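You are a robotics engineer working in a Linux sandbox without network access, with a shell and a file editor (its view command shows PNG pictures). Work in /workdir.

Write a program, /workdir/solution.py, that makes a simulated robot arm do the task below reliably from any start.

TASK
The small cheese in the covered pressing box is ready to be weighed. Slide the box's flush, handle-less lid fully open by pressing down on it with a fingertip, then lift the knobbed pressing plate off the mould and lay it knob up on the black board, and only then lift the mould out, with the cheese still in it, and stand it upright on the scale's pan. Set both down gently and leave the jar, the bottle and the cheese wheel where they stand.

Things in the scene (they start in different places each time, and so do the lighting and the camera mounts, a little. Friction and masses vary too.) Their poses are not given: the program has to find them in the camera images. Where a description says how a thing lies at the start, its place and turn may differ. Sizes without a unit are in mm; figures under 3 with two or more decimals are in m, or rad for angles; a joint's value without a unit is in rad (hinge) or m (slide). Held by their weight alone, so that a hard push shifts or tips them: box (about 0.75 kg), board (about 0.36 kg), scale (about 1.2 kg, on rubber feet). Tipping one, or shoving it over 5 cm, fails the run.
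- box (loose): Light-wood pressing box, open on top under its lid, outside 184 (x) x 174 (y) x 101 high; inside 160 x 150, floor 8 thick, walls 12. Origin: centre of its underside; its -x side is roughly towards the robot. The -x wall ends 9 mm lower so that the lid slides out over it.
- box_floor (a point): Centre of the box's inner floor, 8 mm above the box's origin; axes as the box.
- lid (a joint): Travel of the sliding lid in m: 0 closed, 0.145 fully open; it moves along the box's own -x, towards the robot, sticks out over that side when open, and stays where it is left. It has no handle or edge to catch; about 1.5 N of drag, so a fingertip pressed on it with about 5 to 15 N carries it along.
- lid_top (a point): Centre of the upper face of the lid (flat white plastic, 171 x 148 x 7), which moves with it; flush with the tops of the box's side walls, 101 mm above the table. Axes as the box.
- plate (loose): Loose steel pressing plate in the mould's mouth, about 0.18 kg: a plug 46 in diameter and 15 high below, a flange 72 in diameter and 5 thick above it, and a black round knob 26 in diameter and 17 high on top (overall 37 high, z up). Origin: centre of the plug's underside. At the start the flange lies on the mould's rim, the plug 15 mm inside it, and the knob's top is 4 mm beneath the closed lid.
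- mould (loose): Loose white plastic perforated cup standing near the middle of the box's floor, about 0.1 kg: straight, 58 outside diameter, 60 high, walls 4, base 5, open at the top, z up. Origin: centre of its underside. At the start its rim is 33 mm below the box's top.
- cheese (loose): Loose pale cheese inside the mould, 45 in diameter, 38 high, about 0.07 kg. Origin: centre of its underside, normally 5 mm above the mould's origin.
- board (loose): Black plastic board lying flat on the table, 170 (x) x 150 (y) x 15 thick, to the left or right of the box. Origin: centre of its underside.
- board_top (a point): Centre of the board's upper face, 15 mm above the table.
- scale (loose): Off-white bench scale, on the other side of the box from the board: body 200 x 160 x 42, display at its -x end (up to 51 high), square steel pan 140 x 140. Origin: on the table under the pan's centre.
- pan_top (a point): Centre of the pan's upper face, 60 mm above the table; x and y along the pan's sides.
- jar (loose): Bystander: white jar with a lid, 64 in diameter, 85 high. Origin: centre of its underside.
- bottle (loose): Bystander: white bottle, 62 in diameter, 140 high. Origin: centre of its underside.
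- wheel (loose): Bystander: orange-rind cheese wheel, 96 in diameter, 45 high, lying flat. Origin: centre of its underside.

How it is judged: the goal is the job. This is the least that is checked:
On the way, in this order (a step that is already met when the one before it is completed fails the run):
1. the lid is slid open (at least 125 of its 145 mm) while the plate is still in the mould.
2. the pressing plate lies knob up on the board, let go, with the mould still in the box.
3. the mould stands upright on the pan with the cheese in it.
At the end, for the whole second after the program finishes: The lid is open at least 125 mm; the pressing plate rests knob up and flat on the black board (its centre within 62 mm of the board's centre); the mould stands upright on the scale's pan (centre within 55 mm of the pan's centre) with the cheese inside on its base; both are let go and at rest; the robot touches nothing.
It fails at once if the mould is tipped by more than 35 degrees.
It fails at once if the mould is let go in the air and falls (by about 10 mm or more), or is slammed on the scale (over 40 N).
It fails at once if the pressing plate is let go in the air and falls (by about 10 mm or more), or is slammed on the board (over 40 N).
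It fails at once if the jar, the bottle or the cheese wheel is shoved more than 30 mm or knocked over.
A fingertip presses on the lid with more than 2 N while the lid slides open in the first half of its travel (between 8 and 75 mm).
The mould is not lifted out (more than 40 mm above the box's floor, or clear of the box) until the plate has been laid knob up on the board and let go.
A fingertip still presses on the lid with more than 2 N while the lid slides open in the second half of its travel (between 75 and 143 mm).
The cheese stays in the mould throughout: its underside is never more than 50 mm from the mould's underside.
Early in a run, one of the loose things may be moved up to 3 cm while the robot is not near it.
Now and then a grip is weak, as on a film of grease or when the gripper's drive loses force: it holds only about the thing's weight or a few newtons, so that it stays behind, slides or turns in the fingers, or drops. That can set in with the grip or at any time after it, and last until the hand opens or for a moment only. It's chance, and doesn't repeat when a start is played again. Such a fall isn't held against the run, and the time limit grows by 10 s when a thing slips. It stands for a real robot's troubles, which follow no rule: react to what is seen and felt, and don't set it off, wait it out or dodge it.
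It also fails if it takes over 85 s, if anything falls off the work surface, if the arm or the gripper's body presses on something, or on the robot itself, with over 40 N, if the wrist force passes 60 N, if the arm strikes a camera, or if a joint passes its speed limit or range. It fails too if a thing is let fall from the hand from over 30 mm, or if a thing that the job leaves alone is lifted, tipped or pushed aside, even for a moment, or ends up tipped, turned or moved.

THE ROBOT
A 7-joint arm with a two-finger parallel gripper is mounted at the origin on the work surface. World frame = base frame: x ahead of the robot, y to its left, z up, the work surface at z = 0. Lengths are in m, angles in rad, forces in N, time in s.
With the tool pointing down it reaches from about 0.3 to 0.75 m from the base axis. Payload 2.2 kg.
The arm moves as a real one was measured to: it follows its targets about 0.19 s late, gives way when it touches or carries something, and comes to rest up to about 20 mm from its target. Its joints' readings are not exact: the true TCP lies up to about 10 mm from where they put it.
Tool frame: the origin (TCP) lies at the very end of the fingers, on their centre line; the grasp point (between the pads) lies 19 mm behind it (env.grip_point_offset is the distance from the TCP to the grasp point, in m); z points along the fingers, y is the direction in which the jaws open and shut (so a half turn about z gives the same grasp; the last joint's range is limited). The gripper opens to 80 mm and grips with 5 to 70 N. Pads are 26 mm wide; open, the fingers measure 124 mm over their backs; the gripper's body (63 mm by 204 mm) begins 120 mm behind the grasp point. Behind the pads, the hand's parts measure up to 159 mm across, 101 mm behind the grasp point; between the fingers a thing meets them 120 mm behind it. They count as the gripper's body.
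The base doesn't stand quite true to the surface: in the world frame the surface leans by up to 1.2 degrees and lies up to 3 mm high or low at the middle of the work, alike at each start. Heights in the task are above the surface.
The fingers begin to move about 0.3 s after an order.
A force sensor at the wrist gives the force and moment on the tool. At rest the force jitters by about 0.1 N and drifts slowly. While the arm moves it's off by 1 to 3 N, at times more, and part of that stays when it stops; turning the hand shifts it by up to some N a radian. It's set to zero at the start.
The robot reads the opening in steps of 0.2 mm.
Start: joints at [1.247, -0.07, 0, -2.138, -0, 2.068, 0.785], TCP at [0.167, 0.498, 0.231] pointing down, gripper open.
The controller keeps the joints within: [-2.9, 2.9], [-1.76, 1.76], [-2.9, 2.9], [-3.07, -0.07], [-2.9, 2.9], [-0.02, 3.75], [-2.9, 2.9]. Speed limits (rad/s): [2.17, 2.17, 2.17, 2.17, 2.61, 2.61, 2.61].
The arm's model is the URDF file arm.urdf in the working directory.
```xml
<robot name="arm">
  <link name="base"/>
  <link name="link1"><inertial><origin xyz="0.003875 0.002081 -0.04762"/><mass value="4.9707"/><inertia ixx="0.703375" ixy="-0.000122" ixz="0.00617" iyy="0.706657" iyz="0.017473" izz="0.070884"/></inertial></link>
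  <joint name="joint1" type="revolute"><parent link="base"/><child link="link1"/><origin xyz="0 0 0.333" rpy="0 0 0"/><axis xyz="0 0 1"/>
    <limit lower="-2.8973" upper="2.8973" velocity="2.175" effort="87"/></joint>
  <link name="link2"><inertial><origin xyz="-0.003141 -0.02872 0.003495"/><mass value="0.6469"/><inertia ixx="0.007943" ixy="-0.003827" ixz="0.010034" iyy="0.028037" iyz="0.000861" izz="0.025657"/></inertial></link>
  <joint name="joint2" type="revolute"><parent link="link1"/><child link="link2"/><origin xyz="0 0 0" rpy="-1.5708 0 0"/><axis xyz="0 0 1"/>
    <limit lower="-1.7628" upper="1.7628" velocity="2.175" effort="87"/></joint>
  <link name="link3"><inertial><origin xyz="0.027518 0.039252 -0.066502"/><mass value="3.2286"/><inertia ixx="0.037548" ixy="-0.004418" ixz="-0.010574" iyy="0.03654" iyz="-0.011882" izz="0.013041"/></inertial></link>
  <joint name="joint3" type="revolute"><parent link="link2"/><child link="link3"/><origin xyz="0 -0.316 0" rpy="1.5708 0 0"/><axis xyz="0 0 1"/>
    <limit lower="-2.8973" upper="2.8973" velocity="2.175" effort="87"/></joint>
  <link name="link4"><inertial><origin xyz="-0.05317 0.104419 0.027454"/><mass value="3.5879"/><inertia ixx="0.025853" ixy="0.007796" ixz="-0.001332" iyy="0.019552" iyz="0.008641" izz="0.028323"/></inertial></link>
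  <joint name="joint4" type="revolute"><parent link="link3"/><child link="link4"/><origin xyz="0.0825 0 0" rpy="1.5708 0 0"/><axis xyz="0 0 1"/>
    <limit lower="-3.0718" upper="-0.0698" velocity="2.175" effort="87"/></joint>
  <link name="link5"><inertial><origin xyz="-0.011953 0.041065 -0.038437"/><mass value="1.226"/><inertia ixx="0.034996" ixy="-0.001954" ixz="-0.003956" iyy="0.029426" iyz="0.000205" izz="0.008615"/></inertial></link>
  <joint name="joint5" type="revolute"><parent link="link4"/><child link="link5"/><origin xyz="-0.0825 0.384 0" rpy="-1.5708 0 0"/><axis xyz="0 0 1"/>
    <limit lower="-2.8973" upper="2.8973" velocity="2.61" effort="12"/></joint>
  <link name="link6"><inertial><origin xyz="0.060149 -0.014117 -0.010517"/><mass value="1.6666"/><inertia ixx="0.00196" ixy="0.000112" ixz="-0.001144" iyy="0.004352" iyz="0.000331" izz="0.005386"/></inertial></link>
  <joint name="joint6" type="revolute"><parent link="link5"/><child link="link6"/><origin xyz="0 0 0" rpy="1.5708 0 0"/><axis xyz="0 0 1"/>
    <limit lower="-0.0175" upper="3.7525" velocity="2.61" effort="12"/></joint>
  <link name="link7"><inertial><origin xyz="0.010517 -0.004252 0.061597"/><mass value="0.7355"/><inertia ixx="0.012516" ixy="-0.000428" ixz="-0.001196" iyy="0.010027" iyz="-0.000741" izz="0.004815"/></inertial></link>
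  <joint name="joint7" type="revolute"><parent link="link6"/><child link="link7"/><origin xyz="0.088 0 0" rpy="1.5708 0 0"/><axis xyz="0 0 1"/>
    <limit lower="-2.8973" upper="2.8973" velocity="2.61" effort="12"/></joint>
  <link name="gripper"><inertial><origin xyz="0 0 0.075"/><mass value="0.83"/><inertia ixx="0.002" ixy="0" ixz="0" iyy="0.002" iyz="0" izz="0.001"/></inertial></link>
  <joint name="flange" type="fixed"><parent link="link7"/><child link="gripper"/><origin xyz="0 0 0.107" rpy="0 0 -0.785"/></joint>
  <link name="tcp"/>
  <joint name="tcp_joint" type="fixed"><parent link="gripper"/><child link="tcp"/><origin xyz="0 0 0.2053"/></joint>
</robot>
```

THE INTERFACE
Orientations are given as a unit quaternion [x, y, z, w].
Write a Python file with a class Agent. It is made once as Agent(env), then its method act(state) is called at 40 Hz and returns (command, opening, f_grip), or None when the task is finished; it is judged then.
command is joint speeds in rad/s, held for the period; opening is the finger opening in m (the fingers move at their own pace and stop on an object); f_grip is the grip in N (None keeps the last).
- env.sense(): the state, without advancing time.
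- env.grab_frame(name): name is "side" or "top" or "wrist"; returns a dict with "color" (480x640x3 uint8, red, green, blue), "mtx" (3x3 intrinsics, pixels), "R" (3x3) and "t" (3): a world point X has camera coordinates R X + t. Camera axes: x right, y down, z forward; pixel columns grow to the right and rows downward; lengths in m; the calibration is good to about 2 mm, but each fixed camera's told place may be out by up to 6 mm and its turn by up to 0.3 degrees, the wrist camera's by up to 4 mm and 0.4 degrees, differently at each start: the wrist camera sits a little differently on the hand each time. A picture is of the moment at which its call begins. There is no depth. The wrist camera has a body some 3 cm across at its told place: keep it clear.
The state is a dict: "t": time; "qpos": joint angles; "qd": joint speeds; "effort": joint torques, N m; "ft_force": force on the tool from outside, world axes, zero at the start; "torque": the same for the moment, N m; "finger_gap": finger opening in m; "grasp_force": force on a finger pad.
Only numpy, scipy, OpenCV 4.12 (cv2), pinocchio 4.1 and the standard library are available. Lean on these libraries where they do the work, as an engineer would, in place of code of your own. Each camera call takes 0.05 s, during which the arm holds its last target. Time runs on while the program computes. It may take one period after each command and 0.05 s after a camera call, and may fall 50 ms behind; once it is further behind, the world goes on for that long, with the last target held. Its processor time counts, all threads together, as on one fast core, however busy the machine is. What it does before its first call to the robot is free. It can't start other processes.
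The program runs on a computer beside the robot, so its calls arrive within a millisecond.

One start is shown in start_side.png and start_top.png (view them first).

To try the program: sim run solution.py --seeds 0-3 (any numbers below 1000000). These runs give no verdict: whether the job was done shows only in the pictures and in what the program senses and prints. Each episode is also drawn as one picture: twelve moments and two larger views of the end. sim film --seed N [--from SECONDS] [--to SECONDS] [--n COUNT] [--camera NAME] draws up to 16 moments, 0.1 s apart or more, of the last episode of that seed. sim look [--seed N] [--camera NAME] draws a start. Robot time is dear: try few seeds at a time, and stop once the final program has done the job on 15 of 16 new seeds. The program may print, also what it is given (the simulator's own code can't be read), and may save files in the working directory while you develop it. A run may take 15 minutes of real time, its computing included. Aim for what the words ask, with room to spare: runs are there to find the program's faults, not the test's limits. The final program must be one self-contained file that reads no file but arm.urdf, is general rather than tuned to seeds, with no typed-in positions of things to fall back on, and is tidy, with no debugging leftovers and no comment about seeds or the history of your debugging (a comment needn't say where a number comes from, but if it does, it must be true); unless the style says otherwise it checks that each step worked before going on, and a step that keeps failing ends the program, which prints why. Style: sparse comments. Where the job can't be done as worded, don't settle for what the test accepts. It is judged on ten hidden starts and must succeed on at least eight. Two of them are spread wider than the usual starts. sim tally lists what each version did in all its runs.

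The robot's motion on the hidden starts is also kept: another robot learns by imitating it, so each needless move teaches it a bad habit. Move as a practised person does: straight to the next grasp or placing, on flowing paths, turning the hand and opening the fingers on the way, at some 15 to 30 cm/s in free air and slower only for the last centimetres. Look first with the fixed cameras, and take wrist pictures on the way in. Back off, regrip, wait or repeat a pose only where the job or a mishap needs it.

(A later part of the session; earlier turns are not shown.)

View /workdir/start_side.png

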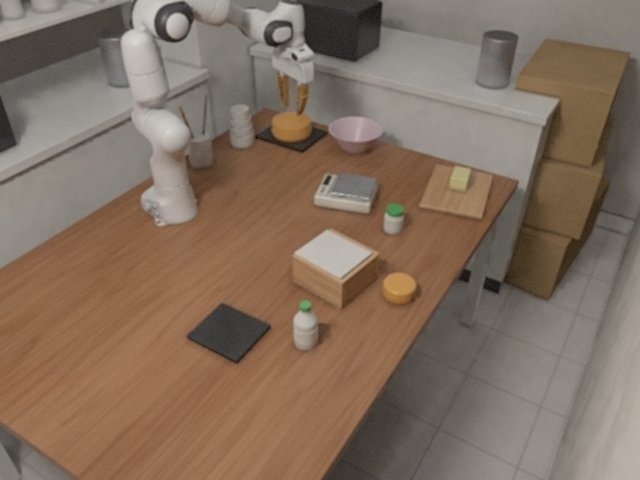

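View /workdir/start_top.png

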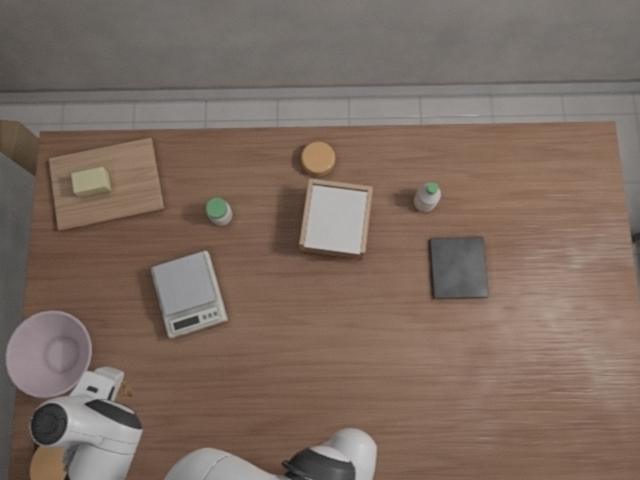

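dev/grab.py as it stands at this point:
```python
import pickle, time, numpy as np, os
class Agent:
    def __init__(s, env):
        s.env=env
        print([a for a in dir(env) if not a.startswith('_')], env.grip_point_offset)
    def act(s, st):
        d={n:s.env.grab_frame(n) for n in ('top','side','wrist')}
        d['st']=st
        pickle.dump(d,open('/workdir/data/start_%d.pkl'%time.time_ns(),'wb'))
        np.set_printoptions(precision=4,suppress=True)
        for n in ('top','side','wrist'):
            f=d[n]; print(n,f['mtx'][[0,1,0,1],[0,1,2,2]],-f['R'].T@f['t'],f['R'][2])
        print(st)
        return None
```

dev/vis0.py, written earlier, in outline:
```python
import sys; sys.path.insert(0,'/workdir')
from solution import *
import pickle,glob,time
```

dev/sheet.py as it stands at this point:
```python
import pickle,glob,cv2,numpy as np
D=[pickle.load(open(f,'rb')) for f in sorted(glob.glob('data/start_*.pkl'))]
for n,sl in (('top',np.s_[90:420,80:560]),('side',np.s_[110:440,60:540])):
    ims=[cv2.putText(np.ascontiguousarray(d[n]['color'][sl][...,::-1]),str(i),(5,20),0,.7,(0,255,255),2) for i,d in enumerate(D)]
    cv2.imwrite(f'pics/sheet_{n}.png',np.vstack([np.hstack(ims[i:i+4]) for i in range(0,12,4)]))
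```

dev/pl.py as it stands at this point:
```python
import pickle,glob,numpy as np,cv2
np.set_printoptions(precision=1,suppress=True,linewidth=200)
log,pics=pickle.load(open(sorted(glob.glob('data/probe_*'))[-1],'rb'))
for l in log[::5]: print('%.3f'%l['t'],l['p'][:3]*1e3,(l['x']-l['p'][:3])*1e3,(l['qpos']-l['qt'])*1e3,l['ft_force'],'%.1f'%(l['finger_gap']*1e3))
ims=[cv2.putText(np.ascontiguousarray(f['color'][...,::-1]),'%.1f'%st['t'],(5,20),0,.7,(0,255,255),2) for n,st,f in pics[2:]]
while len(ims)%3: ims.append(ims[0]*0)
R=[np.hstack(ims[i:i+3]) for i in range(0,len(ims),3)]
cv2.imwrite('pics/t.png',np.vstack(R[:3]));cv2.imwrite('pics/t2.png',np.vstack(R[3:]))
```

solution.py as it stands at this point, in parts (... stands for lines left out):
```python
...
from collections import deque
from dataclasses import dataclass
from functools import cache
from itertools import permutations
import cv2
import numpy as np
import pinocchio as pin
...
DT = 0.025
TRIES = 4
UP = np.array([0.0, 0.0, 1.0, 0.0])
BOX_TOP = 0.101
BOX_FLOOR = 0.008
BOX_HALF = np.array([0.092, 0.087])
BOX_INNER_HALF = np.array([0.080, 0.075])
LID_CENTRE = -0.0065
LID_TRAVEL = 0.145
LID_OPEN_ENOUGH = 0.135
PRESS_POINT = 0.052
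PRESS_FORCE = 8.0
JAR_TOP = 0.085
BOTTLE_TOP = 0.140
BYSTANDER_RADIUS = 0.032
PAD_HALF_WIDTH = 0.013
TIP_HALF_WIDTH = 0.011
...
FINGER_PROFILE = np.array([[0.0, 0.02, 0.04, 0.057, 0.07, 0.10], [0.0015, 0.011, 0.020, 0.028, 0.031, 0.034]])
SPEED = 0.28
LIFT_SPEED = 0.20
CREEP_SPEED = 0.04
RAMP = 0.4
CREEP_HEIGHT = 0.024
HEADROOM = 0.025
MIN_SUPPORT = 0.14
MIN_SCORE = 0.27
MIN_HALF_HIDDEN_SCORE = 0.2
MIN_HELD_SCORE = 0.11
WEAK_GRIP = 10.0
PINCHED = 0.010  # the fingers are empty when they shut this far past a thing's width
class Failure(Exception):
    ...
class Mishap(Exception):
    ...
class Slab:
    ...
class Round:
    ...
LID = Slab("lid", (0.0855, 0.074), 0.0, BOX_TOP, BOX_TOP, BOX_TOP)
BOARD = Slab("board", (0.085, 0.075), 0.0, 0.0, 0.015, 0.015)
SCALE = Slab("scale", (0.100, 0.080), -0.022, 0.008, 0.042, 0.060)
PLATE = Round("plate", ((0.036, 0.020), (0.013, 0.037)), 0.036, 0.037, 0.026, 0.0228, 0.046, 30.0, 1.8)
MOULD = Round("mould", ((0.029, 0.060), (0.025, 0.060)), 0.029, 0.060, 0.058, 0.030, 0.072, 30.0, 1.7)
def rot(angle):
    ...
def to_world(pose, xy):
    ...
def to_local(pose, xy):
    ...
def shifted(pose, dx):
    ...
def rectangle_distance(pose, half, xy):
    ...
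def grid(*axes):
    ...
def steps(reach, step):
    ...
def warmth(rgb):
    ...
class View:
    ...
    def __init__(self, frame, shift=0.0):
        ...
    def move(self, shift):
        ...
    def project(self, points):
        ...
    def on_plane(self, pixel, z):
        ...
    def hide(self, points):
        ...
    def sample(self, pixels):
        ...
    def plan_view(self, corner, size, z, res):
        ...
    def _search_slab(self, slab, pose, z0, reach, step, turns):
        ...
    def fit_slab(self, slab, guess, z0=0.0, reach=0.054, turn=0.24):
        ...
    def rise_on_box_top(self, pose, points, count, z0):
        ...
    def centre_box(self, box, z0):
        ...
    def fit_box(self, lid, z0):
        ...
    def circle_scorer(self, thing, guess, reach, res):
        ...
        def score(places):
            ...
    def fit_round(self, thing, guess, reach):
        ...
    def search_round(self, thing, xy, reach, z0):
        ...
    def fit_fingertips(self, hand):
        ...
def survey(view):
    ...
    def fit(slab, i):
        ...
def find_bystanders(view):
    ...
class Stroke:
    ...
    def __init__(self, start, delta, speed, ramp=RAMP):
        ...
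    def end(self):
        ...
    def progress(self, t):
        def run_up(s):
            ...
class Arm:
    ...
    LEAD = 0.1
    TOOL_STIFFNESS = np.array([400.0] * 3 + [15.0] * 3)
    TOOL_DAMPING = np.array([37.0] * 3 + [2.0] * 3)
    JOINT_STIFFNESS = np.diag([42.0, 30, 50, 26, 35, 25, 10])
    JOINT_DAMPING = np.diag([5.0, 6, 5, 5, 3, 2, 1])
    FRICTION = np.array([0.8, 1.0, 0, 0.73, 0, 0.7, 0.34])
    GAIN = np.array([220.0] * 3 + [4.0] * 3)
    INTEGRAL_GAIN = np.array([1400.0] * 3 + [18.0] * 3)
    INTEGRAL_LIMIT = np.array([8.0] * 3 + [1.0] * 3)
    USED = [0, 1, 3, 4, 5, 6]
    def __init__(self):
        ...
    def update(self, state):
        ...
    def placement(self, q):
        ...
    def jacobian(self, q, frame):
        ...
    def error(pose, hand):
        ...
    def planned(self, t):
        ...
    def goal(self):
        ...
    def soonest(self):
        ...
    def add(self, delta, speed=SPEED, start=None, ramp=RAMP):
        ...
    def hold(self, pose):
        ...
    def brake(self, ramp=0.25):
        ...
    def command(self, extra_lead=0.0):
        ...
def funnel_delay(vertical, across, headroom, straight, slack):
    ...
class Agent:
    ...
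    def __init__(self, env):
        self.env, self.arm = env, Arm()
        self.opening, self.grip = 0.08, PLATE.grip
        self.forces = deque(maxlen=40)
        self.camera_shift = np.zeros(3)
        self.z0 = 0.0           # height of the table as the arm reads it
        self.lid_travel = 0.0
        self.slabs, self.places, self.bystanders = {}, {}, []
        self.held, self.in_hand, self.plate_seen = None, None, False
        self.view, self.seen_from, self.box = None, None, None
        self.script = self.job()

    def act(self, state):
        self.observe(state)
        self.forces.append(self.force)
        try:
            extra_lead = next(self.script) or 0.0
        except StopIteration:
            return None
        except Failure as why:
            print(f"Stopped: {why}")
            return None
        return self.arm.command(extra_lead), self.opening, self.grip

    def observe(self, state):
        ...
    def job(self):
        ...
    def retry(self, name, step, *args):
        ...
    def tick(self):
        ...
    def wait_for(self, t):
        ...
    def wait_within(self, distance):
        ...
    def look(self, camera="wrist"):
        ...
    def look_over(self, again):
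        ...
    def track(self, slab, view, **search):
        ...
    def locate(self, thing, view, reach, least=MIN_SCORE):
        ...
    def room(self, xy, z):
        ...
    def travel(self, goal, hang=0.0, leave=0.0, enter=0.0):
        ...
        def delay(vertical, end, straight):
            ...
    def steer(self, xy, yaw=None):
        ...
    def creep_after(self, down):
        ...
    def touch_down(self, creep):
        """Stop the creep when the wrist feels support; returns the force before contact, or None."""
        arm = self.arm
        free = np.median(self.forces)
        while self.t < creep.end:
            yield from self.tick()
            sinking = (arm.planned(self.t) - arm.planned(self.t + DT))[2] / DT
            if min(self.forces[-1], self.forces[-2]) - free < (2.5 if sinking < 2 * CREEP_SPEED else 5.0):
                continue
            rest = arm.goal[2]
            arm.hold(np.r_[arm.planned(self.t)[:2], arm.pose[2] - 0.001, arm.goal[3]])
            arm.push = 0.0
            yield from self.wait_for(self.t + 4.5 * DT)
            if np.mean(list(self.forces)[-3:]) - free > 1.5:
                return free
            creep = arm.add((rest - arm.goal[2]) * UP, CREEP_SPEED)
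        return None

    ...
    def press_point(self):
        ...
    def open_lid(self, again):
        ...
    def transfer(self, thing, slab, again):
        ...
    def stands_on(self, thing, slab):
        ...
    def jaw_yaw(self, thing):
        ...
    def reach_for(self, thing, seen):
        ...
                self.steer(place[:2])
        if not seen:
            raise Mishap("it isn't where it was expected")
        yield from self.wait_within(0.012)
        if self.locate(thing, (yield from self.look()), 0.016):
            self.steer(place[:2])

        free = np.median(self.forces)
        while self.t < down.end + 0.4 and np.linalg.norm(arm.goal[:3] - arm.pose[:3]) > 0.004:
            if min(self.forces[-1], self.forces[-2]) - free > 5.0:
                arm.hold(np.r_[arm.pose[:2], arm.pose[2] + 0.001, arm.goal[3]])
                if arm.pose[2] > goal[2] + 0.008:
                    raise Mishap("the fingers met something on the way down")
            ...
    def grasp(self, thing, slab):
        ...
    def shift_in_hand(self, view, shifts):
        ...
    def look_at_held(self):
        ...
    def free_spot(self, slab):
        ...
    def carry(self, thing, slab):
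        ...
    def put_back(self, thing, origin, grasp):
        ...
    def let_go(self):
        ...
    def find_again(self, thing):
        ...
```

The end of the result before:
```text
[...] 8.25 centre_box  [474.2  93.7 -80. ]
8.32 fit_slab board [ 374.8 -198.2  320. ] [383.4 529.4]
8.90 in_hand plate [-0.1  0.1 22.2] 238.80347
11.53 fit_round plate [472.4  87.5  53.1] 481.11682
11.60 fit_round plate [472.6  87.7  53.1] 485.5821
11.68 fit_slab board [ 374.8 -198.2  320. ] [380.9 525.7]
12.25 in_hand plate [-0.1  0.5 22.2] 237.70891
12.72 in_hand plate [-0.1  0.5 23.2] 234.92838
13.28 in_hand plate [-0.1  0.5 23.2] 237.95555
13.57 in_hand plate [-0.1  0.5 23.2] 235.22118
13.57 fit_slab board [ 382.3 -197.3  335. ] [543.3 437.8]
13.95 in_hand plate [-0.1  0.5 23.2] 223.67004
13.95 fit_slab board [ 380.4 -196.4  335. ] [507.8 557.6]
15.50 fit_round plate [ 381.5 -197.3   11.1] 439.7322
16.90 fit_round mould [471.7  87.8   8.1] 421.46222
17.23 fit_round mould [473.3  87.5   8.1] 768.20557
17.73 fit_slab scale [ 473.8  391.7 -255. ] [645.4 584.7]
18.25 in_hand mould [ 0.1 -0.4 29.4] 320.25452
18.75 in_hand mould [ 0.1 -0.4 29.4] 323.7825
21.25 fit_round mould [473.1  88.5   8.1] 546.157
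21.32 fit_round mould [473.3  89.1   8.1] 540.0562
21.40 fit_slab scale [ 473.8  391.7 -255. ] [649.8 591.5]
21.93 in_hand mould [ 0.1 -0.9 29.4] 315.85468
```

```bash
cd /workdir; python3 - <<'E'
exec(open('dev/ed.py').read())
rep('''        self.forces = deque(maxlen=40)
''','''        self.forces = deque(maxlen=3)
        self.free_forces = deque(maxlen=40)
''')
rep('''        self.forces.append(self.force)
''','''        self.forces.append(self.force)
        if not self.arm.touching:
            self.free_forces.append(self.force)
''')
s=s.replace("np.median(self.forces)","np.median(self.free_forces)")
rep("np.mean(list(self.forces)[-3:])","np.mean(self.forces)")
save()
E
rm data/start_*; sim run dev/grab.py --seeds 100-129 >/dev/null; cat > dev/sv.py <<'E'
import sys; sys.path.insert(0,'/workdir/dev')
from vis0 import *
ims=[]
for i,f in enumerate(sorted(glob.glob('data/start_*.pkl'))):
    v=View(pickle.load(open(f,'rb'))['top']); s=survey(v); b=find_bystanders(v); im=v.image[...,::-1].copy()
    print(i,s and [(p,round(float(v.fit_slab(k,p)[1].min()),2)) for k,p in s.items()],[h for x,h in b])
    for (k,p),c in zip((s or {}).items(),((0,0,255),(0,255,255),(255,0,0))): rect(im,v,k,p,k.high,c)
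    ims.append(cv2.resize(im[90:420,80:560],(384,264),interpolation=cv2.INTER_AREA))
cv2.imwrite('pics/t.png',np.vstack([np.hstack(ims[i:i+5]) for i in range(0,30,5)]))
E
python3 dev/sv.py; cat solution.py
```

View /workdir/pics/t.png

```text
0 [(array([ 0.631, -0.028, -0.27 ]), 0.33), (array([0.61 , 0.37 , 0.365]), 0.28), (array([ 0.555, -0.439,  0.255]), 0.46)] [0.14, 0.085]
1 [(array([ 0.511, -0.112,  0.05 ]), 0.36), (array([ 0.404, -0.329,  0.015]), 0.33), (array([0.536, 0.271, 0.24 ]), 0.59)] [0.14, 0.085]
2 [(array([ 0.522,  0.028, -0.115]), 0.33), (array([0.447, 0.385, 0.29 ]), 0.3), (array([ 0.422, -0.315,  0.175]), 0.5)] [0.085, 0.14]
3 [(array([0.677, 0.031, 0.21 ]), 0.32), (array([ 0.54 ,  0.374, -0.24 ]), 0.36), (array([ 0.422, -0.386, -0.195]), 0.56)] [0.14, 0.085]
4 [(array([ 0.557, -0.011, -0.225]), 0.33), (array([0.527, 0.419, 0.05 ]), 0.38), (array([ 0.466, -0.416,  0.335]), 0.44)] [0.14, 0.085]
5 [(array([ 0.548, -0.034,  0.   ]), 0.35), (array([ 0.516, -0.333,  0.16 ]), 0.32), (array([ 0.552,  0.374, -0.11 ]), 0.55)] [0.14, 0.14]
6 [(array([ 0.655,  0.032, -0.03 ]), 0.34), (array([ 0.453, -0.353, -0.32 ]), 0.37), (array([ 0.433,  0.428, -0.29 ]), 0.47)] [0.085, 0.14]
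7 [(array([ 0.573, -0.049,  0.145]), 0.35), (array([ 0.526, -0.377, -0.16 ]), 0.35), (array([0.526, 0.307, 0.16 ]), 0.65)] [0.14, 0.085]
8 [(array([ 0.62 , -0.083, -0.095]), 0.32), (array([ 0.492, -0.462, -0.305]), 0.35), (array([ 0.574,  0.259, -0.095]), 0.47)] [0.14, 0.14]
9 [(array([ 0.557,  0.103, -0.095]), 0.35), (array([ 0.562, -0.433,  0.035]), 0.34), (array([0.531, 0.406, 0.27 ]), 0.55)] [0.14, 0.085]
10 [(array([0.542, 0.097, 0.   ]), 0.3), (array([0.424, 0.352, 0.24 ]), 0.41), (array([ 0.557, -0.266, -0.08 ]), 0.55)] [0.14, 0.085]
11 [(array([ 0.563, -0.102,  0.095]), 0.35), (array([ 0.577, -0.345,  0.24 ]), 0.41), (array([0.447, 0.389, 0.29 ]), 0.65)] [0.14, 0.085]
12 [(array([ 0.494,  0.087, -0.29 ]), 0.36), (array([ 0.486, -0.372, -0.285]), 0.43), (array([ 0.576,  0.349, -0.21 ]), 0.6)] [0.085, 0.14]
13 [(array([ 0.489, -0.038,  0.115]), 0.38), (array([ 0.487, -0.401, -0.015]), 0.41), (array([ 0.433,  0.411, -0.19 ]), 0.53)] [0.085, 0.14]
14 [(array([ 0.563, -0.008,  0.065]), 0.29), (array([0.626, 0.226, 0.255]), 0.3), (array([ 0.431, -0.313, -0.21 ]), 0.52)] [0.085, 0.14]
15 [(array([ 0.566, -0.052,  0.19 ]), 0.35), (array([ 0.384, -0.382, -0.175]), 0.33), (array([0.424, 0.267, 0.27 ]), 0.51)] [0.14, 0.085]
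16 None [0.14, 0.085]
17 [(array([ 0.638, -0.077, -0.095]), 0.31), (array([0.524, 0.288, 0.285]), 0.47), (array([ 0.375, -0.213, -0.305]), 0.57)] [0.14, 0.085]
18 [(array([ 0.486, -0.019, -0.175]), 0.37), (array([0.519, 0.331, 0.35 ]), 0.36), (array([ 0.445, -0.359,  0.08 ]), 0.62)] [0.14, 0.085]
19 [(array([ 0.523,  0.091, -0.21 ]), 0.28), (array([ 0.367, -0.262,  0.03 ]), 0.38), (array([0.387, 0.423, 0.35 ]), 0.62)] [0.085, 0.14]
20 [(array([0.672, 0.047, 0.095]), 0.35), (array([ 0.484,  0.292, -0.24 ]), 0.36), (array([ 0.513, -0.243,  0.275]), 0.56)] [0.14, 0.085]
21 [(array([ 0.636, -0.112,  0.05 ]), 0.32), (array([0.375, 0.461, 0.125]), 0.31), (array([ 0.429, -0.39 ,  0.   ]), 0.58)] [0.14, 0.085]
22 [(array([ 0.575, -0.11 , -0.175]), 0.3), (array([0.425, 0.341, 0.08 ]), 0.3), (array([ 0.393, -0.295, -0.145]), 0.46)] [0.14]
23 [(array([ 0.473, -0.139, -0.19 ]), 0.34), (array([ 0.474, -0.42 , -0.19 ]), 0.35), (array([ 0.359,  0.337, -0.225]), 0.55)] [0.14, 0.085]
24 [(array([ 0.539, -0.059,  0.145]), 0.34), (array([0.509, 0.419, 0.305]), 0.36), (array([ 0.418, -0.28 , -0.145]), 0.51)] [0.14, 0.085]
25 [(array([ 0.551, -0.098, -0.19 ]), 0.33), (array([ 0.497,  0.236, -0.16 ]), 0.29), (array([ 0.354, -0.294, -0.05 ]), 0.47)] [0.085, 0.14]
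26 [(array([0.605, 0.058, 0.29 ]), 0.32), (array([ 0.509, -0.296, -0.11 ]), 0.37), (array([ 0.494,  0.325, -0.145]), 0.55)] [0.14, 0.085]
27 [(array([0.52 , 0.001, 0.24 ]), 0.34), (array([ 0.57 , -0.305, -0.29 ]), 0.32), (array([0.508, 0.227, 0.32 ]), 0.45)] [0.14, 0.085]
28 [(array([ 0.641,  0.037, -0.05 ]), 0.37), (array([ 0.567, -0.391,  0.35 ]), 0.35), (array([ 0.358,  0.367, -0.145]), 0.6)] [0.14, 0.085]
29 [(array([ 0.493, -0.03 ,  0.24 ]), 0.31), (array([ 0.421, -0.36 , -0.08 ]), 0.46), (array([0.505, 0.269, 0.225]), 0.61)] [0.085, 0.14]
"""Slide the pressing box open, lay the plate on the board and stand the mould on the scale."""
from collections import deque
from dataclasses import dataclass
from functools import cache
from itertools import permutations

import cv2
import numpy as np
import pinocchio as pin

cv2.setNumThreads(1)

DT = 0.025
TRIES = 4
UP = np.array([0.0, 0.0, 1.0, 0.0])

BOX_TOP = 0.101
BOX_FLOOR = 0.008
BOX_HALF = np.array([0.092, 0.087])
BOX_INNER_HALF = np.array([0.080, 0.075])
LID_CENTRE = -0.0065
LID_TRAVEL = 0.145
LID_OPEN_ENOUGH = 0.135
PRESS_POINT = 0.052
PRESS_FORCE = 8.0
JAR_TOP = 0.085
BOTTLE_TOP = 0.140
BYSTANDER_RADIUS = 0.032
PAD_HALF_WIDTH = 0.013
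TIP_HALF_WIDTH = 0.011
# Finger thickness against distance from the tip.
FINGER_PROFILE = np.array([[0.0, 0.02, 0.04, 0.057, 0.07, 0.10], [0.0015, 0.011, 0.020, 0.028, 0.031, 0.034]])

SPEED = 0.28
LIFT_SPEED = 0.20
CREEP_SPEED = 0.04
RAMP = 0.4
CREEP_HEIGHT = 0.024
HEADROOM = 0.025

MIN_SUPPORT = 0.14
MIN_SCORE = 0.27
MIN_HALF_HIDDEN_SCORE = 0.2
MIN_HELD_SCORE = 0.11
WEAK_GRIP = 10.0
PINCHED = 0.010  # the fingers are empty when they shut this far past a thing's width


class Failure(Exception):
    """The job can't go on."""


class Mishap(Exception):
    """This try at a step went wrong; another may work."""


@dataclass(frozen=True)
class Slab:
    name: str
    half: tuple      # half sizes of the outline
    centre: float    # x of the outline's centre in the thing's frame
    low: float       # heights between which the outline's sides are seen
    high: float
    top: float


@dataclass(frozen=True)
class Round:
    name: str
    rings: tuple     # visible circles: (radius, height above the underside)
    radius: float
    height: float
    width: float     # diameter where it is gripped
    hang: float      # underside below the fingertips when held
    opening: float
    grip: float
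    weight: float


LID = Slab("lid", (0.0855, 0.074), 0.0, BOX_TOP, BOX_TOP, BOX_TOP)
BOARD = Slab("board", (0.085, 0.075), 0.0, 0.0, 0.015, 0.015)
SCALE = Slab("scale", (0.100, 0.080), -0.022, 0.008, 0.042, 0.060)
PLATE = Round("plate", ((0.036, 0.020), (0.013, 0.037)), 0.036, 0.037, 0.026, 0.0228, 0.046, 30.0, 1.8)
MOULD = Round("mould", ((0.029, 0.060), (0.025, 0.060)), 0.029, 0.060, 0.058, 0.030, 0.072, 30.0, 1.7)


def rot(angle):
    c, s = np.cos(angle), np.sin(angle)
    return np.array([[c, -s], [s, c]])


def to_world(pose, xy):
    return pose[:2] + np.asarray(xy) @ rot(pose[2]).T


def to_local(pose, xy):
    return (np.asarray(xy) - pose[:2]) @ rot(pose[2])


def shifted(pose, dx):
    return np.r_[to_world(pose, [dx, 0.0]), pose[2]]


def rectangle_distance(pose, half, xy):
    d = np.abs(to_local(pose, xy)) - half
    return np.linalg.norm(np.maximum(d, 0), axis=-1) + np.minimum(d.max(axis=-1), 0)


def grid(*axes):
    return np.stack(np.meshgrid(*axes, indexing="ij"), -1).reshape(-1, len(axes))


def steps(reach, step):
    n = int(round(reach / step))
    return np.arange(-n, n + 1) * step


def warmth(rgb):
    """About 0.25 on wood and 0 on white, black or steel, in any light."""
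    return (rgb[..., 0] - rgb[..., 2]) / (rgb[..., 0] + rgb[..., 2] + 10.0)


class View:
    """A calibrated picture, and the fits that are made in it."""

    def __init__(self, frame, shift=0.0):
        self.image = frame["color"]
        self.mtx, self.R = np.asarray(frame["mtx"]), np.asarray(frame["R"])
        self.t = np.asarray(frame["t"])
        self.move(shift)
        self.visible = np.zeros(self.image.shape[:2], np.uint8)
        self.visible[2:-2, 2:-2] = 1

    def move(self, shift):
        self.t = self.t + shift
        self.eye = -self.R.T @ self.t

    def project(self, points):
        p = points @ (self.mtx @ self.R).T + self.mtx @ self.t
        return (p[..., :2] / np.maximum(p[..., 2:], 1e-3)).astype(np.float32)

    def on_plane(self, pixel, z):
        ray = self.R.T @ np.linalg.solve(self.mtx, np.r_[pixel, 1.0])
        return (self.eye + ray * (z - self.eye[2]) / ray[2])[:2]

    def hide(self, points):
        hull = cv2.convexHull(self.project(points).astype(np.int32))
        cv2.fillConvexPoly(self.visible, hull, 0)
        cv2.polylines(self.visible, [hull], True, 0, 12)

    def sample(self, pixels):
        return (cv2.remap(self.image, pixels, None, cv2.INTER_LINEAR).astype(np.float32),
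                cv2.remap(self.visible, pixels, None, cv2.INTER_NEAREST))

    def plan_view(self, corner, size, z, res):
        """The picture resampled on a level plane: columns along x, rows along y."""
        plane = self.R @ np.array([[res, 0, corner[0]], [0, res, corner[1]], [0, 0, z]])
        plane[:, 2] += self.t
        args = self.mtx @ plane, tuple(int(s / res) + 1 for s in size)
        return (cv2.warpPerspective(self.image, *args, flags=cv2.WARP_INVERSE_MAP | cv2.INTER_LINEAR).astype(np.float32),
                cv2.warpPerspective(self.visible, *args, flags=cv2.WARP_INVERSE_MAP | cv2.INTER_NEAREST))

    def _search_slab(self, slab, pose, z0, reach, step, turns):
        offsets = steps(reach + 3 * step, step)
        normals = np.array([[1.0, 0], [-1, 0], [0, 1], [0, -1]])
        half = np.array(slab.half)
        along = np.linspace(-0.85, 0.85, 14)[None, :, None] * (normals[:, ::-1] * half)[:, None]
        local = ((normals * half)[:, None] + along)[:, :, None] + normals[:, None, None] * offsets[:, None]
        facing = normals @ to_local(pose, self.eye[:2]) > np.abs(normals) @ half
        points = np.empty((len(turns),) + local.shape[:-1] + (3,))
        points[..., 2] = z0 + np.where(facing, slab.low, slab.high)[:, None, None]
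        for i, turn in enumerate(turns):
            points[i, ..., :2] = to_world(pose + [0, 0, turn], local.reshape(-1, 2)).reshape(local.shape)
        rgb, seen = self.sample(self.project(points.reshape(-1, 3)).reshape(-1, len(offsets), 2))
        w = np.clip(warmth(rgb), 0.03, 0.2)
        kernel = np.float32([[-1, -1, -1, 0, 1, 1, 1]]) / (3 * 0.17)
        edge = cv2.filter2D(w, -1, kernel) * cv2.erode(seen, np.ones((1, 7), np.uint8))
        sides = np.maximum(edge, 0)[:, 3:-3].reshape(len(turns), 4, 14, -1).mean(2)
        pairs = sides[:, 0::2] + sides[:, 1::2, ::-1]
        best = pairs.max(2).sum(1).argmax()
        pose = pose + [0, 0, turns[best]]
        return np.r_[to_world(pose, offsets[3:-3][pairs[best].argmax(1)]), pose[2]], pairs[best].max(1) / 2

    def fit_slab(self, slab, guess, z0=0.0, reach=0.054, turn=0.24):
        """Pose (x, y, yaw) of a colourless rectangle on wood, and the edge support along x and y."""
        pose = shifted(guess, slab.centre)
        pose, _ = self._search_slab(slab, pose, z0, reach, 0.003, steps(turn, 0.08))
        pose, support = self._search_slab(slab, pose, z0, 0.009, 0.0015, steps(0.06, 0.015))
        return shifted(pose, -slab.centre), support

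    def rise_on_box_top(self, pose, points, count, z0):
        """Rise in brightness from each of `count` lines of points to the next but three."""
        xy = to_world(pose, points)
        rgb, _ = self.sample(self.project(np.c_[xy, np.full(len(xy), z0 + BOX_TOP)]).reshape(count, -1, 2))
        level = np.median(np.log(rgb[..., 0] + 20), axis=1)
        return level[4:] - level[:-4]

    def centre_box(self, box, z0):
        """The open box's pose, moved sideways to fit the inner edges of its side walls."""
        aside, along = steps(0.011, 0.0005), np.linspace(0.02, 0.07, 15)
        left, right = (self.rise_on_box_top(box, grid(y + aside, along)[:, ::-1], len(aside), z0)
                       for y in (BOX_INNER_HALF[1], -BOX_INNER_HALF[1]))
        return np.r_[to_world(box, [0.0, (aside[left.argmax() + 2] + aside[right.argmin() + 2]) / 2]), box[2]]

    def fit_box(self, lid, z0):
        """The box's pose and how far the lid stands ajar, from the bright top of the end wall beyond it."""
        step = 0.0005
        ahead, across = np.arange(-0.01, 0.045, step), np.linspace(-0.06, 0.06, 25)
        rise = self.rise_on_box_top(lid, grid(LID.half[0] + ahead, across), len(ahead), z0)
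        thickness = round((BOX_HALF[0] - BOX_INNER_HALF[0]) / step)
        wall = np.argmax(rise[:-thickness] + np.abs(rise[thickness:]))
        edge = np.argmin(rise[:wall + 1])
        return shifted(lid, LID.half[0] + ahead[wall + 2] - BOX_INNER_HALF[0]), max((wall - edge) * step - 0.001, 0.0)

    def circle_scorer(self, thing, guess, reach, res):
        """A function that rates places of the thing by how well the picture's edges follow its circles."""
        z = guess[2] + thing.rings[0][1]
        span = reach + thing.radius + 0.015
        corner = guess[:2] - span
        rgb, seen = self.plan_view(corner, (2 * span, 2 * span), z, res)
        channels = cv2.GaussianBlur(np.dstack([np.log(rgb.sum(2) + 40), 3 * warmth(rgb)]), (0, 0), 0.7)
        g = cv2.Sobel(channels, -1, 1, 0, scale=1 / 8) + 1j * cv2.Sobel(channels, -1, 0, 1, scale=1 / 8)
        g = g * g
        field = (g[..., 0] + g[..., 1]) / (np.abs(g[..., 0]) + np.abs(g[..., 1]) + 0.05 ** 2)
        seen = cv2.erode(seen, np.ones((5, 5), np.uint8))
        field = cv2.GaussianBlur(np.dstack([field.real * seen, field.imag * seen]).astype(np.float32), (0, 0), 0.7)
        angles = np.linspace(0, 2 * np.pi, 40, endpoint=False, dtype=np.float32)
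        radial = np.c_[np.cos(2 * angles), np.sin(2 * angles)].ravel() / len(angles)

        def score(places):
            rated = []
            for radius, height in thing.rings:
                k = ((self.eye[2] - z) / (self.eye[2] - places[:, 2] - height))[:, None]
                centre = ((self.eye[:2] + k * (places[:, :2] - self.eye[:2]) - corner) / res).astype(np.float32)
                r = (k * radius / res).astype(np.float32)
                values = cv2.remap(field, centre[:, :1] + r * np.cos(angles), centre[:, 1:] + r * np.sin(angles),
                                   cv2.INTER_LINEAR)
                rated.append(values.reshape(len(places), -1) @ radial)
            return (np.mean(rated, axis=0) + np.min(rated, axis=0)) / 2

        return score

    def fit_round(self, thing, guess, reach):
        """Centre of the underside of an upright round thing at about the guessed height, and the fit's score."""
        score = self.circle_scorer(thing, guess, reach, 0.001)
        places = guess + grid(steps(reach, 0.002), steps(reach, 0.002), [0.0])
        place = places[score(places).argmax()]
        ray = place + [0, 0, thing.rings[0][1]] - self.eye
        moves = grid(steps(0.002, 0.0005), steps(0.002, 0.0005), steps(0.009, 0.0015))
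        places = place + moves + moves[:, 2:] * np.r_[ray[:2] / ray[2], 0]
        rated = score(places)
        return places[rated.argmax()], rated.max()

    def search_round(self, thing, xy, reach, z0):
        """As fit_round, for a thing that may stand on anything from the table to the lid."""
        score = self.circle_scorer(thing, np.r_[xy, z0 + 0.05], reach + 0.05, 0.0025)
        spots = xy + grid(steps(reach, 0.004), steps(reach, 0.004))
< truncated lines 288-603 >
...ppend(rectangle_distance(self.slabs[LID], LID.half, xy))
        if z < SCALE.high:
            distances.append(rectangle_distance(shifted(self.slabs[SCALE], SCALE.centre), SCALE.half, xy))
        return np.min(distances + [np.ones(np.shape(xy)[:-1])], axis=0)

    def travel(self, goal, hang=0.0, leave=0.0, enter=0.0):
        """Plan one arc over whatever is in the way; its first and last stretches are upright."""
        arm, start, t0 = self.arm, self.arm.goal, self.arm.soonest
        radius = max(self.opening / 2 + 0.03, self.held.radius if self.held else 0.0)
        line = np.linspace(start[:2], goal[:2], 30)
        tall = self.room(line, self.z0 + BOX_TOP + 0.001).min() < radius + 0.03
        clear = self.z0 + (BOTTLE_TOP if tall else BOX_TOP) + hang + HEADROOM / 2
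        across = Stroke(t0, (goal - start) * [1, 1, 0, 1], SPEED)
        aside = np.linalg.norm(across.delta * [1, 1, 0, 0.06])
        nearby = aside < 0.005 or (aside < 0.03 and start[2] > goal[2] + enter)
        cruise = start[2] if nearby else max(clear + HEADROOM / 2, start[2], goal[2])
        up = Stroke(t0, (cruise - start[2]) * UP, LIFT_SPEED)
        down = Stroke(t0, (goal[2] - cruise) * UP, LIFT_SPEED)

        def delay(vertical, end, straight):
            slack = np.clip(self.room(end[:2], end[2] - hang + 0.002) - radius - 0.01, 0.005, 0.08)
            return funnel_delay(vertical, across, max(clear - end[2], straight), straight, slack)

        if cruise > start[2]:
            across.start += delay(up, start, leave)
        fingers_open = self.t + 10 * (self.opening - self.gap) - 0.1
        down.start = max(across.end + delay(down, goal, enter) - down.duration, fingers_open,
                         up.end - 0.2 if cruise > start[2] else t0)
        arm.strokes += [up, across, down]
        return across, down

    def steer(self, xy, yaw=None):
        goal = self.arm.goal
        self.arm.add(np.r_[xy - goal[:2], 0.0, 0.0 if yaw is None else yaw - goal[3]], 0.15, ramp=0.3)

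    def creep_after(self, down):
        return self.arm.add(-2.5 * CREEP_HEIGHT * UP, CREEP_SPEED, down.end - RAMP)

    def touch_down(self, creep):
        """Stop the creep when the wrist feels support; returns the force before contact, or None."""
        arm = self.arm
        free = np.median(self.free_forces)
        while self.t < creep.end:
            yield from self.tick()
            sinking = (arm.planned(self.t) - arm.planned(self.t + DT))[2] / DT
            if min(self.forces[-1], self.forces[-2]) - free < (2.5 if sinking < 2 * CREEP_SPEED else 5.0):
                continue
            rest = arm.goal[2]
            arm.hold(np.r_[arm.planned(self.t)[:2], arm.pose[2] - 0.001, arm.goal[3]])
            arm.push = 0.0
            yield from self.wait_for(self.t + 4.5 * DT)
            if np.mean(self.forces) - free > 1.5:
                return free
            creep = arm.add((rest - arm.goal[2]) * UP, CREEP_SPEED)
        return None

    # The lid

    def press_point(self):
        return to_world(self.slabs[LID], [PRESS_POINT - LID_CENTRE, 0.0])

    def open_lid(self, again):
        arm, self.opening = self.arm, 0.0
        above = self.z0 + BOX_TOP + CREEP_HEIGHT
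        _, down = self.travel(np.r_[self.press_point(), above, self.slabs[LID][2]], leave=0.008)
        creep, seen = self.creep_after(down), False
        for distance, reach in ((0.17, 0.06), (0.06, 0.045)):
            yield from self.wait_within(distance)
            if self.track(LID, (yield from self.look()), reach=reach):
                self.steer(self.press_point(), self.slabs[LID][2])
                seen = True
        if not seen:
            yield from self.wait_for(arm.brake().end)
            yield from self.look_over(again)
            raise Mishap("the wrist camera doesn't see the lid")
        free = yield from self.touch_down(creep)
        if free is None:
            raise Mishap("the lid wasn't felt")

        self.z0 = arm.pose[2] - BOX_TOP
        wanted = PRESS_FORCE + 3.0 * again
        arm.touching, arm.push = True, -0.7 * wanted
        view = yield from self.look()
        correction = view.fit_fingertips(self.seen_from)
        self.camera_shift = self.camera_shift + correction
        view.move(correction)
        self.track(LID, view, reach=0.012, turn=0.0)
        if self.lid_travel < 0.02:
            self.box, self.lid_travel = view.fit_box(self.slabs[LID], self.z0)

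        length = LID_TRAVEL - self.lid_travel + 0.002
        slide = arm.add(np.r_[rot(self.box[2]) @ [-length, 0], 0, 0], 0.14)
        yielding = np.array([UP, np.r_[rot(self.box[2])[:, 1], 0, 0]])  # the lid sets the height and the line
        heights, unloaded = [], arm.integral
        while self.t < slide.end:
            arm.push = np.clip(arm.push + 3.0 * DT * (self.force - free - wanted), -wanted - 6, 0)
            arm.base += 0.2 * yielding.T @ yielding @ (arm.pose - arm.planned(self.t))
            heights.append((abs(to_local(self.box, arm.pose[:2])[0]), arm.pose[2]))
            yield
        self.z0 = min(heights)[1] - BOX_TOP
        view = yield from self.look()
        arm.touching, arm.push, arm.integral = False, 0.0, unloaded
        arm.hold(np.r_[arm.pose[:3], arm.goal[3]])
        self.slabs[LID] = shifted(self.box, LID_CENTRE - LID_TRAVEL + 0.04)
        if not self.track(LID, view, reach=0.051, turn=0.0):
            self.slabs[LID] = shifted(self.box, LID_CENTRE - 0.03)
            self.track(LID, view, reach=0.051, turn=0.0)
        self.lid_travel = LID_CENTRE - to_local(self.box, self.slabs[LID][:2])[0]
        if self.lid_travel < LID_OPEN_ENOUGH:
            raise Mishap(f"the lid is only {1000 * self.lid_travel:.0f} mm open")

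    # The plate and the mould

    def transfer(self, thing, slab, again):
        if again:
            yield from self.find_again(thing)
            if self.stands_on(thing, slab):
                return
        yield from self.reach_for(thing, seen=again or (thing is PLATE and self.plate_seen))
        if thing is PLATE and not again:
            self.box = self.view.centre_box(self.box, self.z0)
            self.places[MOULD][:2] = self.places[PLATE][:2]
        yield from self.grasp(thing, slab)
        yield from self.carry(thing, slab)
        yield from self.let_go()
        view = yield from self.look()
        if not (self.locate(thing, view, 0.012, MIN_HALF_HIDDEN_SCORE) and self.stands_on(thing, slab)):
            raise Mishap(f"it isn't seen standing on the {slab.name}")

    def stands_on(self, thing, slab):
        place = self.places[thing]
        return (np.linalg.norm(place[:2] - self.slabs[slab][:2]) < 0.04
                and abs(place[2] - self.z0 - slab.top) < 0.025)

    def jaw_yaw(self, thing):
        """The least turn of the hand that leaves the open fingers room."""
        place = self.places[thing]
        yaws = self.box[2] + steps(1.3, 0.13)
        back = thing.opening / 2 + np.interp(self.z0 + BOX_TOP - place[2] - thing.hang, *FINGER_PROFILE)
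        corners = grid([-PAD_HALF_WIDTH, PAD_HALF_WIDTH], [-back, back])
        points = np.array([place[:2] + corners @ rot(yaw).T for yaw in yaws])
        room = self.room(points, place[2] + thing.hang)
        if thing is PLATE and place[2] < self.places[MOULD][2] + 0.035:
            room = np.minimum(room, np.linalg.norm(points - self.places[MOULD][:2], axis=-1) - MOULD.radius)
        return yaws[np.argmax(np.minimum(room.min(1), 0.005) - 0.002 * np.abs(yaws - self.arm.goal[3]))]

    def reach_for(self, thing, seen):
        arm, place, self.opening = self.arm, self.places[thing], thing.opening
        goal = np.r_[place[:2], place[2] + thing.hang, self.jaw_yaw(thing)]
        _, down = self.travel(goal, leave=0.008 if thing is PLATE else 0.02, enter=thing.height - thing.hang + 0.006)
        for distance in (0.09, 0.05):
            if not seen:
                yield from self.wait_within(distance)
                seen = self.locate(thing, (yield from self.look()), 0.04)
                self.steer(place[:2])
        if not seen:
            raise Mishap("it isn't where it was expected")
        yield from self.wait_within(0.012)
        if self.locate(thing, (yield from self.look()), 0.016):
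            self.steer(place[:2])

        free = np.median(self.free_forces)
        while self.t < down.end + 0.4 and np.linalg.norm(arm.goal[:3] - arm.pose[:3]) > 0.004:
            if min(self.forces[-1], self.forces[-2]) - free > 5.0:
                arm.hold(np.r_[arm.pose[:2], arm.pose[2] + 0.001, arm.goal[3]])
                if arm.pose[2] > goal[2] + 0.008:
                    raise Mishap("the fingers met something on the way down")
            yield

    def grasp(self, thing, slab):
        self.opening, self.grip = thing.width - 1.6 * PINCHED, thing.grip
        deadline = self.t + 1.0
        view = yield from self.look("top")
        self.track(slab, view)
        self.bystanders += find_bystanders(view)
        while self.squeeze < 0.6 * thing.grip and self.t < deadline:
            yield
        if not -0.008 < self.gap - thing.width < 0.005 or self.squeeze < WEAK_GRIP:
            raise Mishap(f"the fingers shut to {1000 * self.gap:.0f} mm with {self.squeeze:.0f} N")
        self.held, self.in_hand = thing, self.arm.hand.actInv(self.places[thing].copy())
        view = yield from self.look()
        self.shift_in_hand(view, grid(steps(0.006, 0.0005), steps(0.006, 0.001), [0.0]))

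    def shift_in_hand(self, view, shifts):
        """Move the held thing by the tool-frame shift that fits the picture best; False if none fits."""
        places = (self.in_hand + shifts) @ self.seen_from.rotation.T + self.seen_from.translation
        rated = view.circle_scorer(self.held, places.mean(0), 0.015, 0.001)(places)
        if rated.max() > MIN_HELD_SCORE:
            self.in_hand = self.in_hand + shifts[rated.argmax()]
        return rated.max() > MIN_HELD_SCORE

    def look_at_held(self):
        """Take a wrist picture and follow the held thing if it has slid down between the fingers."""
        view = yield from self.look()
        slides = np.arange(-0.002, max(self.held.height - self.in_hand[2], 0.002), 0.001)
        if not self.shift_in_hand(view, grid([0.0], [0.0], slides)) and self.squeeze < 0.5:
            self.held = None
            raise Mishap("it is no longer in the fingers")
        return view

    def free_spot(self, slab):
        """The middle of the slab, or the nearest spot to it with room for the hand."""
        offsets = grid(steps(0.02, 0.005), steps(0.02, 0.005))
        spots = self.slabs[slab][:2] + offsets
        room = self.room(spots, self.z0 + slab.top + 0.001)
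        return spots[np.argmax(np.minimum(room, 0.07) - 0.3 * np.linalg.norm(offsets, axis=1))]

    def carry(self, thing, slab):
        arm, hang, origin, grasp = self.arm, self.in_hand[2], self.places[thing].copy(), self.arm.goal
        arm.push = thing.weight
        goal = np.r_[self.free_spot(slab), self.z0 + slab.top + hang + CREEP_HEIGHT, arm.goal[3]]
        across, down = self.travel(goal, hang, leave=0.022)
        creep = self.creep_after(down)

        checks = deque(origin[2] + hang + np.array([0.022, 0.065]))
        while self.t < across.start + 0.1:
            if checks and arm.pose[2] > checks[0]:
                checks.popleft()
                yield from self.look_at_held()
            if self.in_hand[2] > hang + 0.007 or self.squeeze < WEAK_GRIP:
                yield from self.put_back(thing, origin, grasp)
                raise Mishap("the grip was weak")
            yield from self.tick()

        for distance, reach in ((0.2, None), (0.11, 0.054), (0.015, 0.021)):
            yield from self.wait_within(distance)
            view = yield from self.look_at_held()
            if self.in_hand[2] > hang + 0.004:
                arm.add((self.in_hand[2] - hang) * UP, LIFT_SPEED, ramp=0.25)
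                hang, self.grip = self.in_hand[2], 1.5 * thing.grip
            rim = [[thing.radius * np.cos(a), thing.radius * np.sin(a), z]
                   for a in np.arange(0, 2 * np.pi, 0.5) for z in (0, -thing.height)]
            view.hide((self.in_hand + rim) @ self.seen_from.rotation.T + self.seen_from.translation)
            if reach and self.track(slab, view, reach=reach):
                self.steer(self.free_spot(slab))
        if (yield from self.touch_down(creep)) is None:
            raise Failure(f"the {slab.name} wasn't felt under the {thing.name}")

    def put_back(self, thing, origin, grasp):
        """Return to the grasp, or as near to it as a thing that has slid allows, and let go."""
        arm = self.arm
        stop = arm.brake(0.2)
        way = grasp - arm.goal
        way[2] = min(origin[2] + self.in_hand[2] + 0.015 - arm.goal[2], 0.0)
        down = arm.add(way, 0.12, stop.end - 0.1)
        start = down.end - RAMP if way[2] < 0 else down.start
        yield from self.touch_down(arm.add((grasp[2] - 0.001 - arm.goal[2]) * UP, CREEP_SPEED, start))
        yield from self.let_go()
        self.places[thing] = origin

    def let_go(self):
        thing, self.held, self.arm.push = self.held, None, 0.0
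        self.places[thing] = self.arm.hand.act(self.in_hand)
        self.arm.hold(np.r_[self.arm.goal[:2], self.arm.pose[2] + 0.0005, self.arm.goal[3]])
        self.opening = thing.opening
        deadline = self.t + 1.5
        while self.gap < thing.width + 0.008:
            if self.t > deadline:
                raise Failure("the fingers don't open")
            yield

    def find_again(self, thing):
        """After a mishap: stop, free the fingers and look for the thing, from higher up if need be."""
        arm, last = self.arm, self.arm.pose[:2].copy()
        self.held, arm.push, self.opening = None, 0.0, thing.opening
        yield from self.wait_for(arm.brake().end)
        while self.gap < thing.width + 0.008:
            yield
        known = self.places[thing]
        if np.linalg.norm(arm.pose[:2] - known[:2]) < 0.06:
            between_fingers = arm.pose[2] < known[2] + thing.height
            if self.locate(thing, (yield from self.look()), 0.02, MIN_HALF_HIDDEN_SCORE if between_fingers else 0.4):
                return
        for z, reach in ((0.15, 0.14), (0.27, 0.26)):
            if self.z0 + z > arm.goal[2] + 0.02:
                yield from self.wait_for(arm.add((self.z0 + z - arm.goal[2]) * UP, LIFT_SPEED).end)
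            view = yield from self.look()
            place, score = view.search_round(thing, last, reach, self.z0)
            yield
            if score > 1.4 * MIN_SCORE:
                place[2] += 0.003  # a height from the picture alone is rough: err on the high side
                if abs(place[2] - known[2]) < 0.009 and np.linalg.norm(place[:2] - known[:2]) < 0.04:
                    place[2] = known[2]
                self.places[thing] = place
                return
        raise Failure(f"the {thing.name} is nowhere to be seen upright")
```

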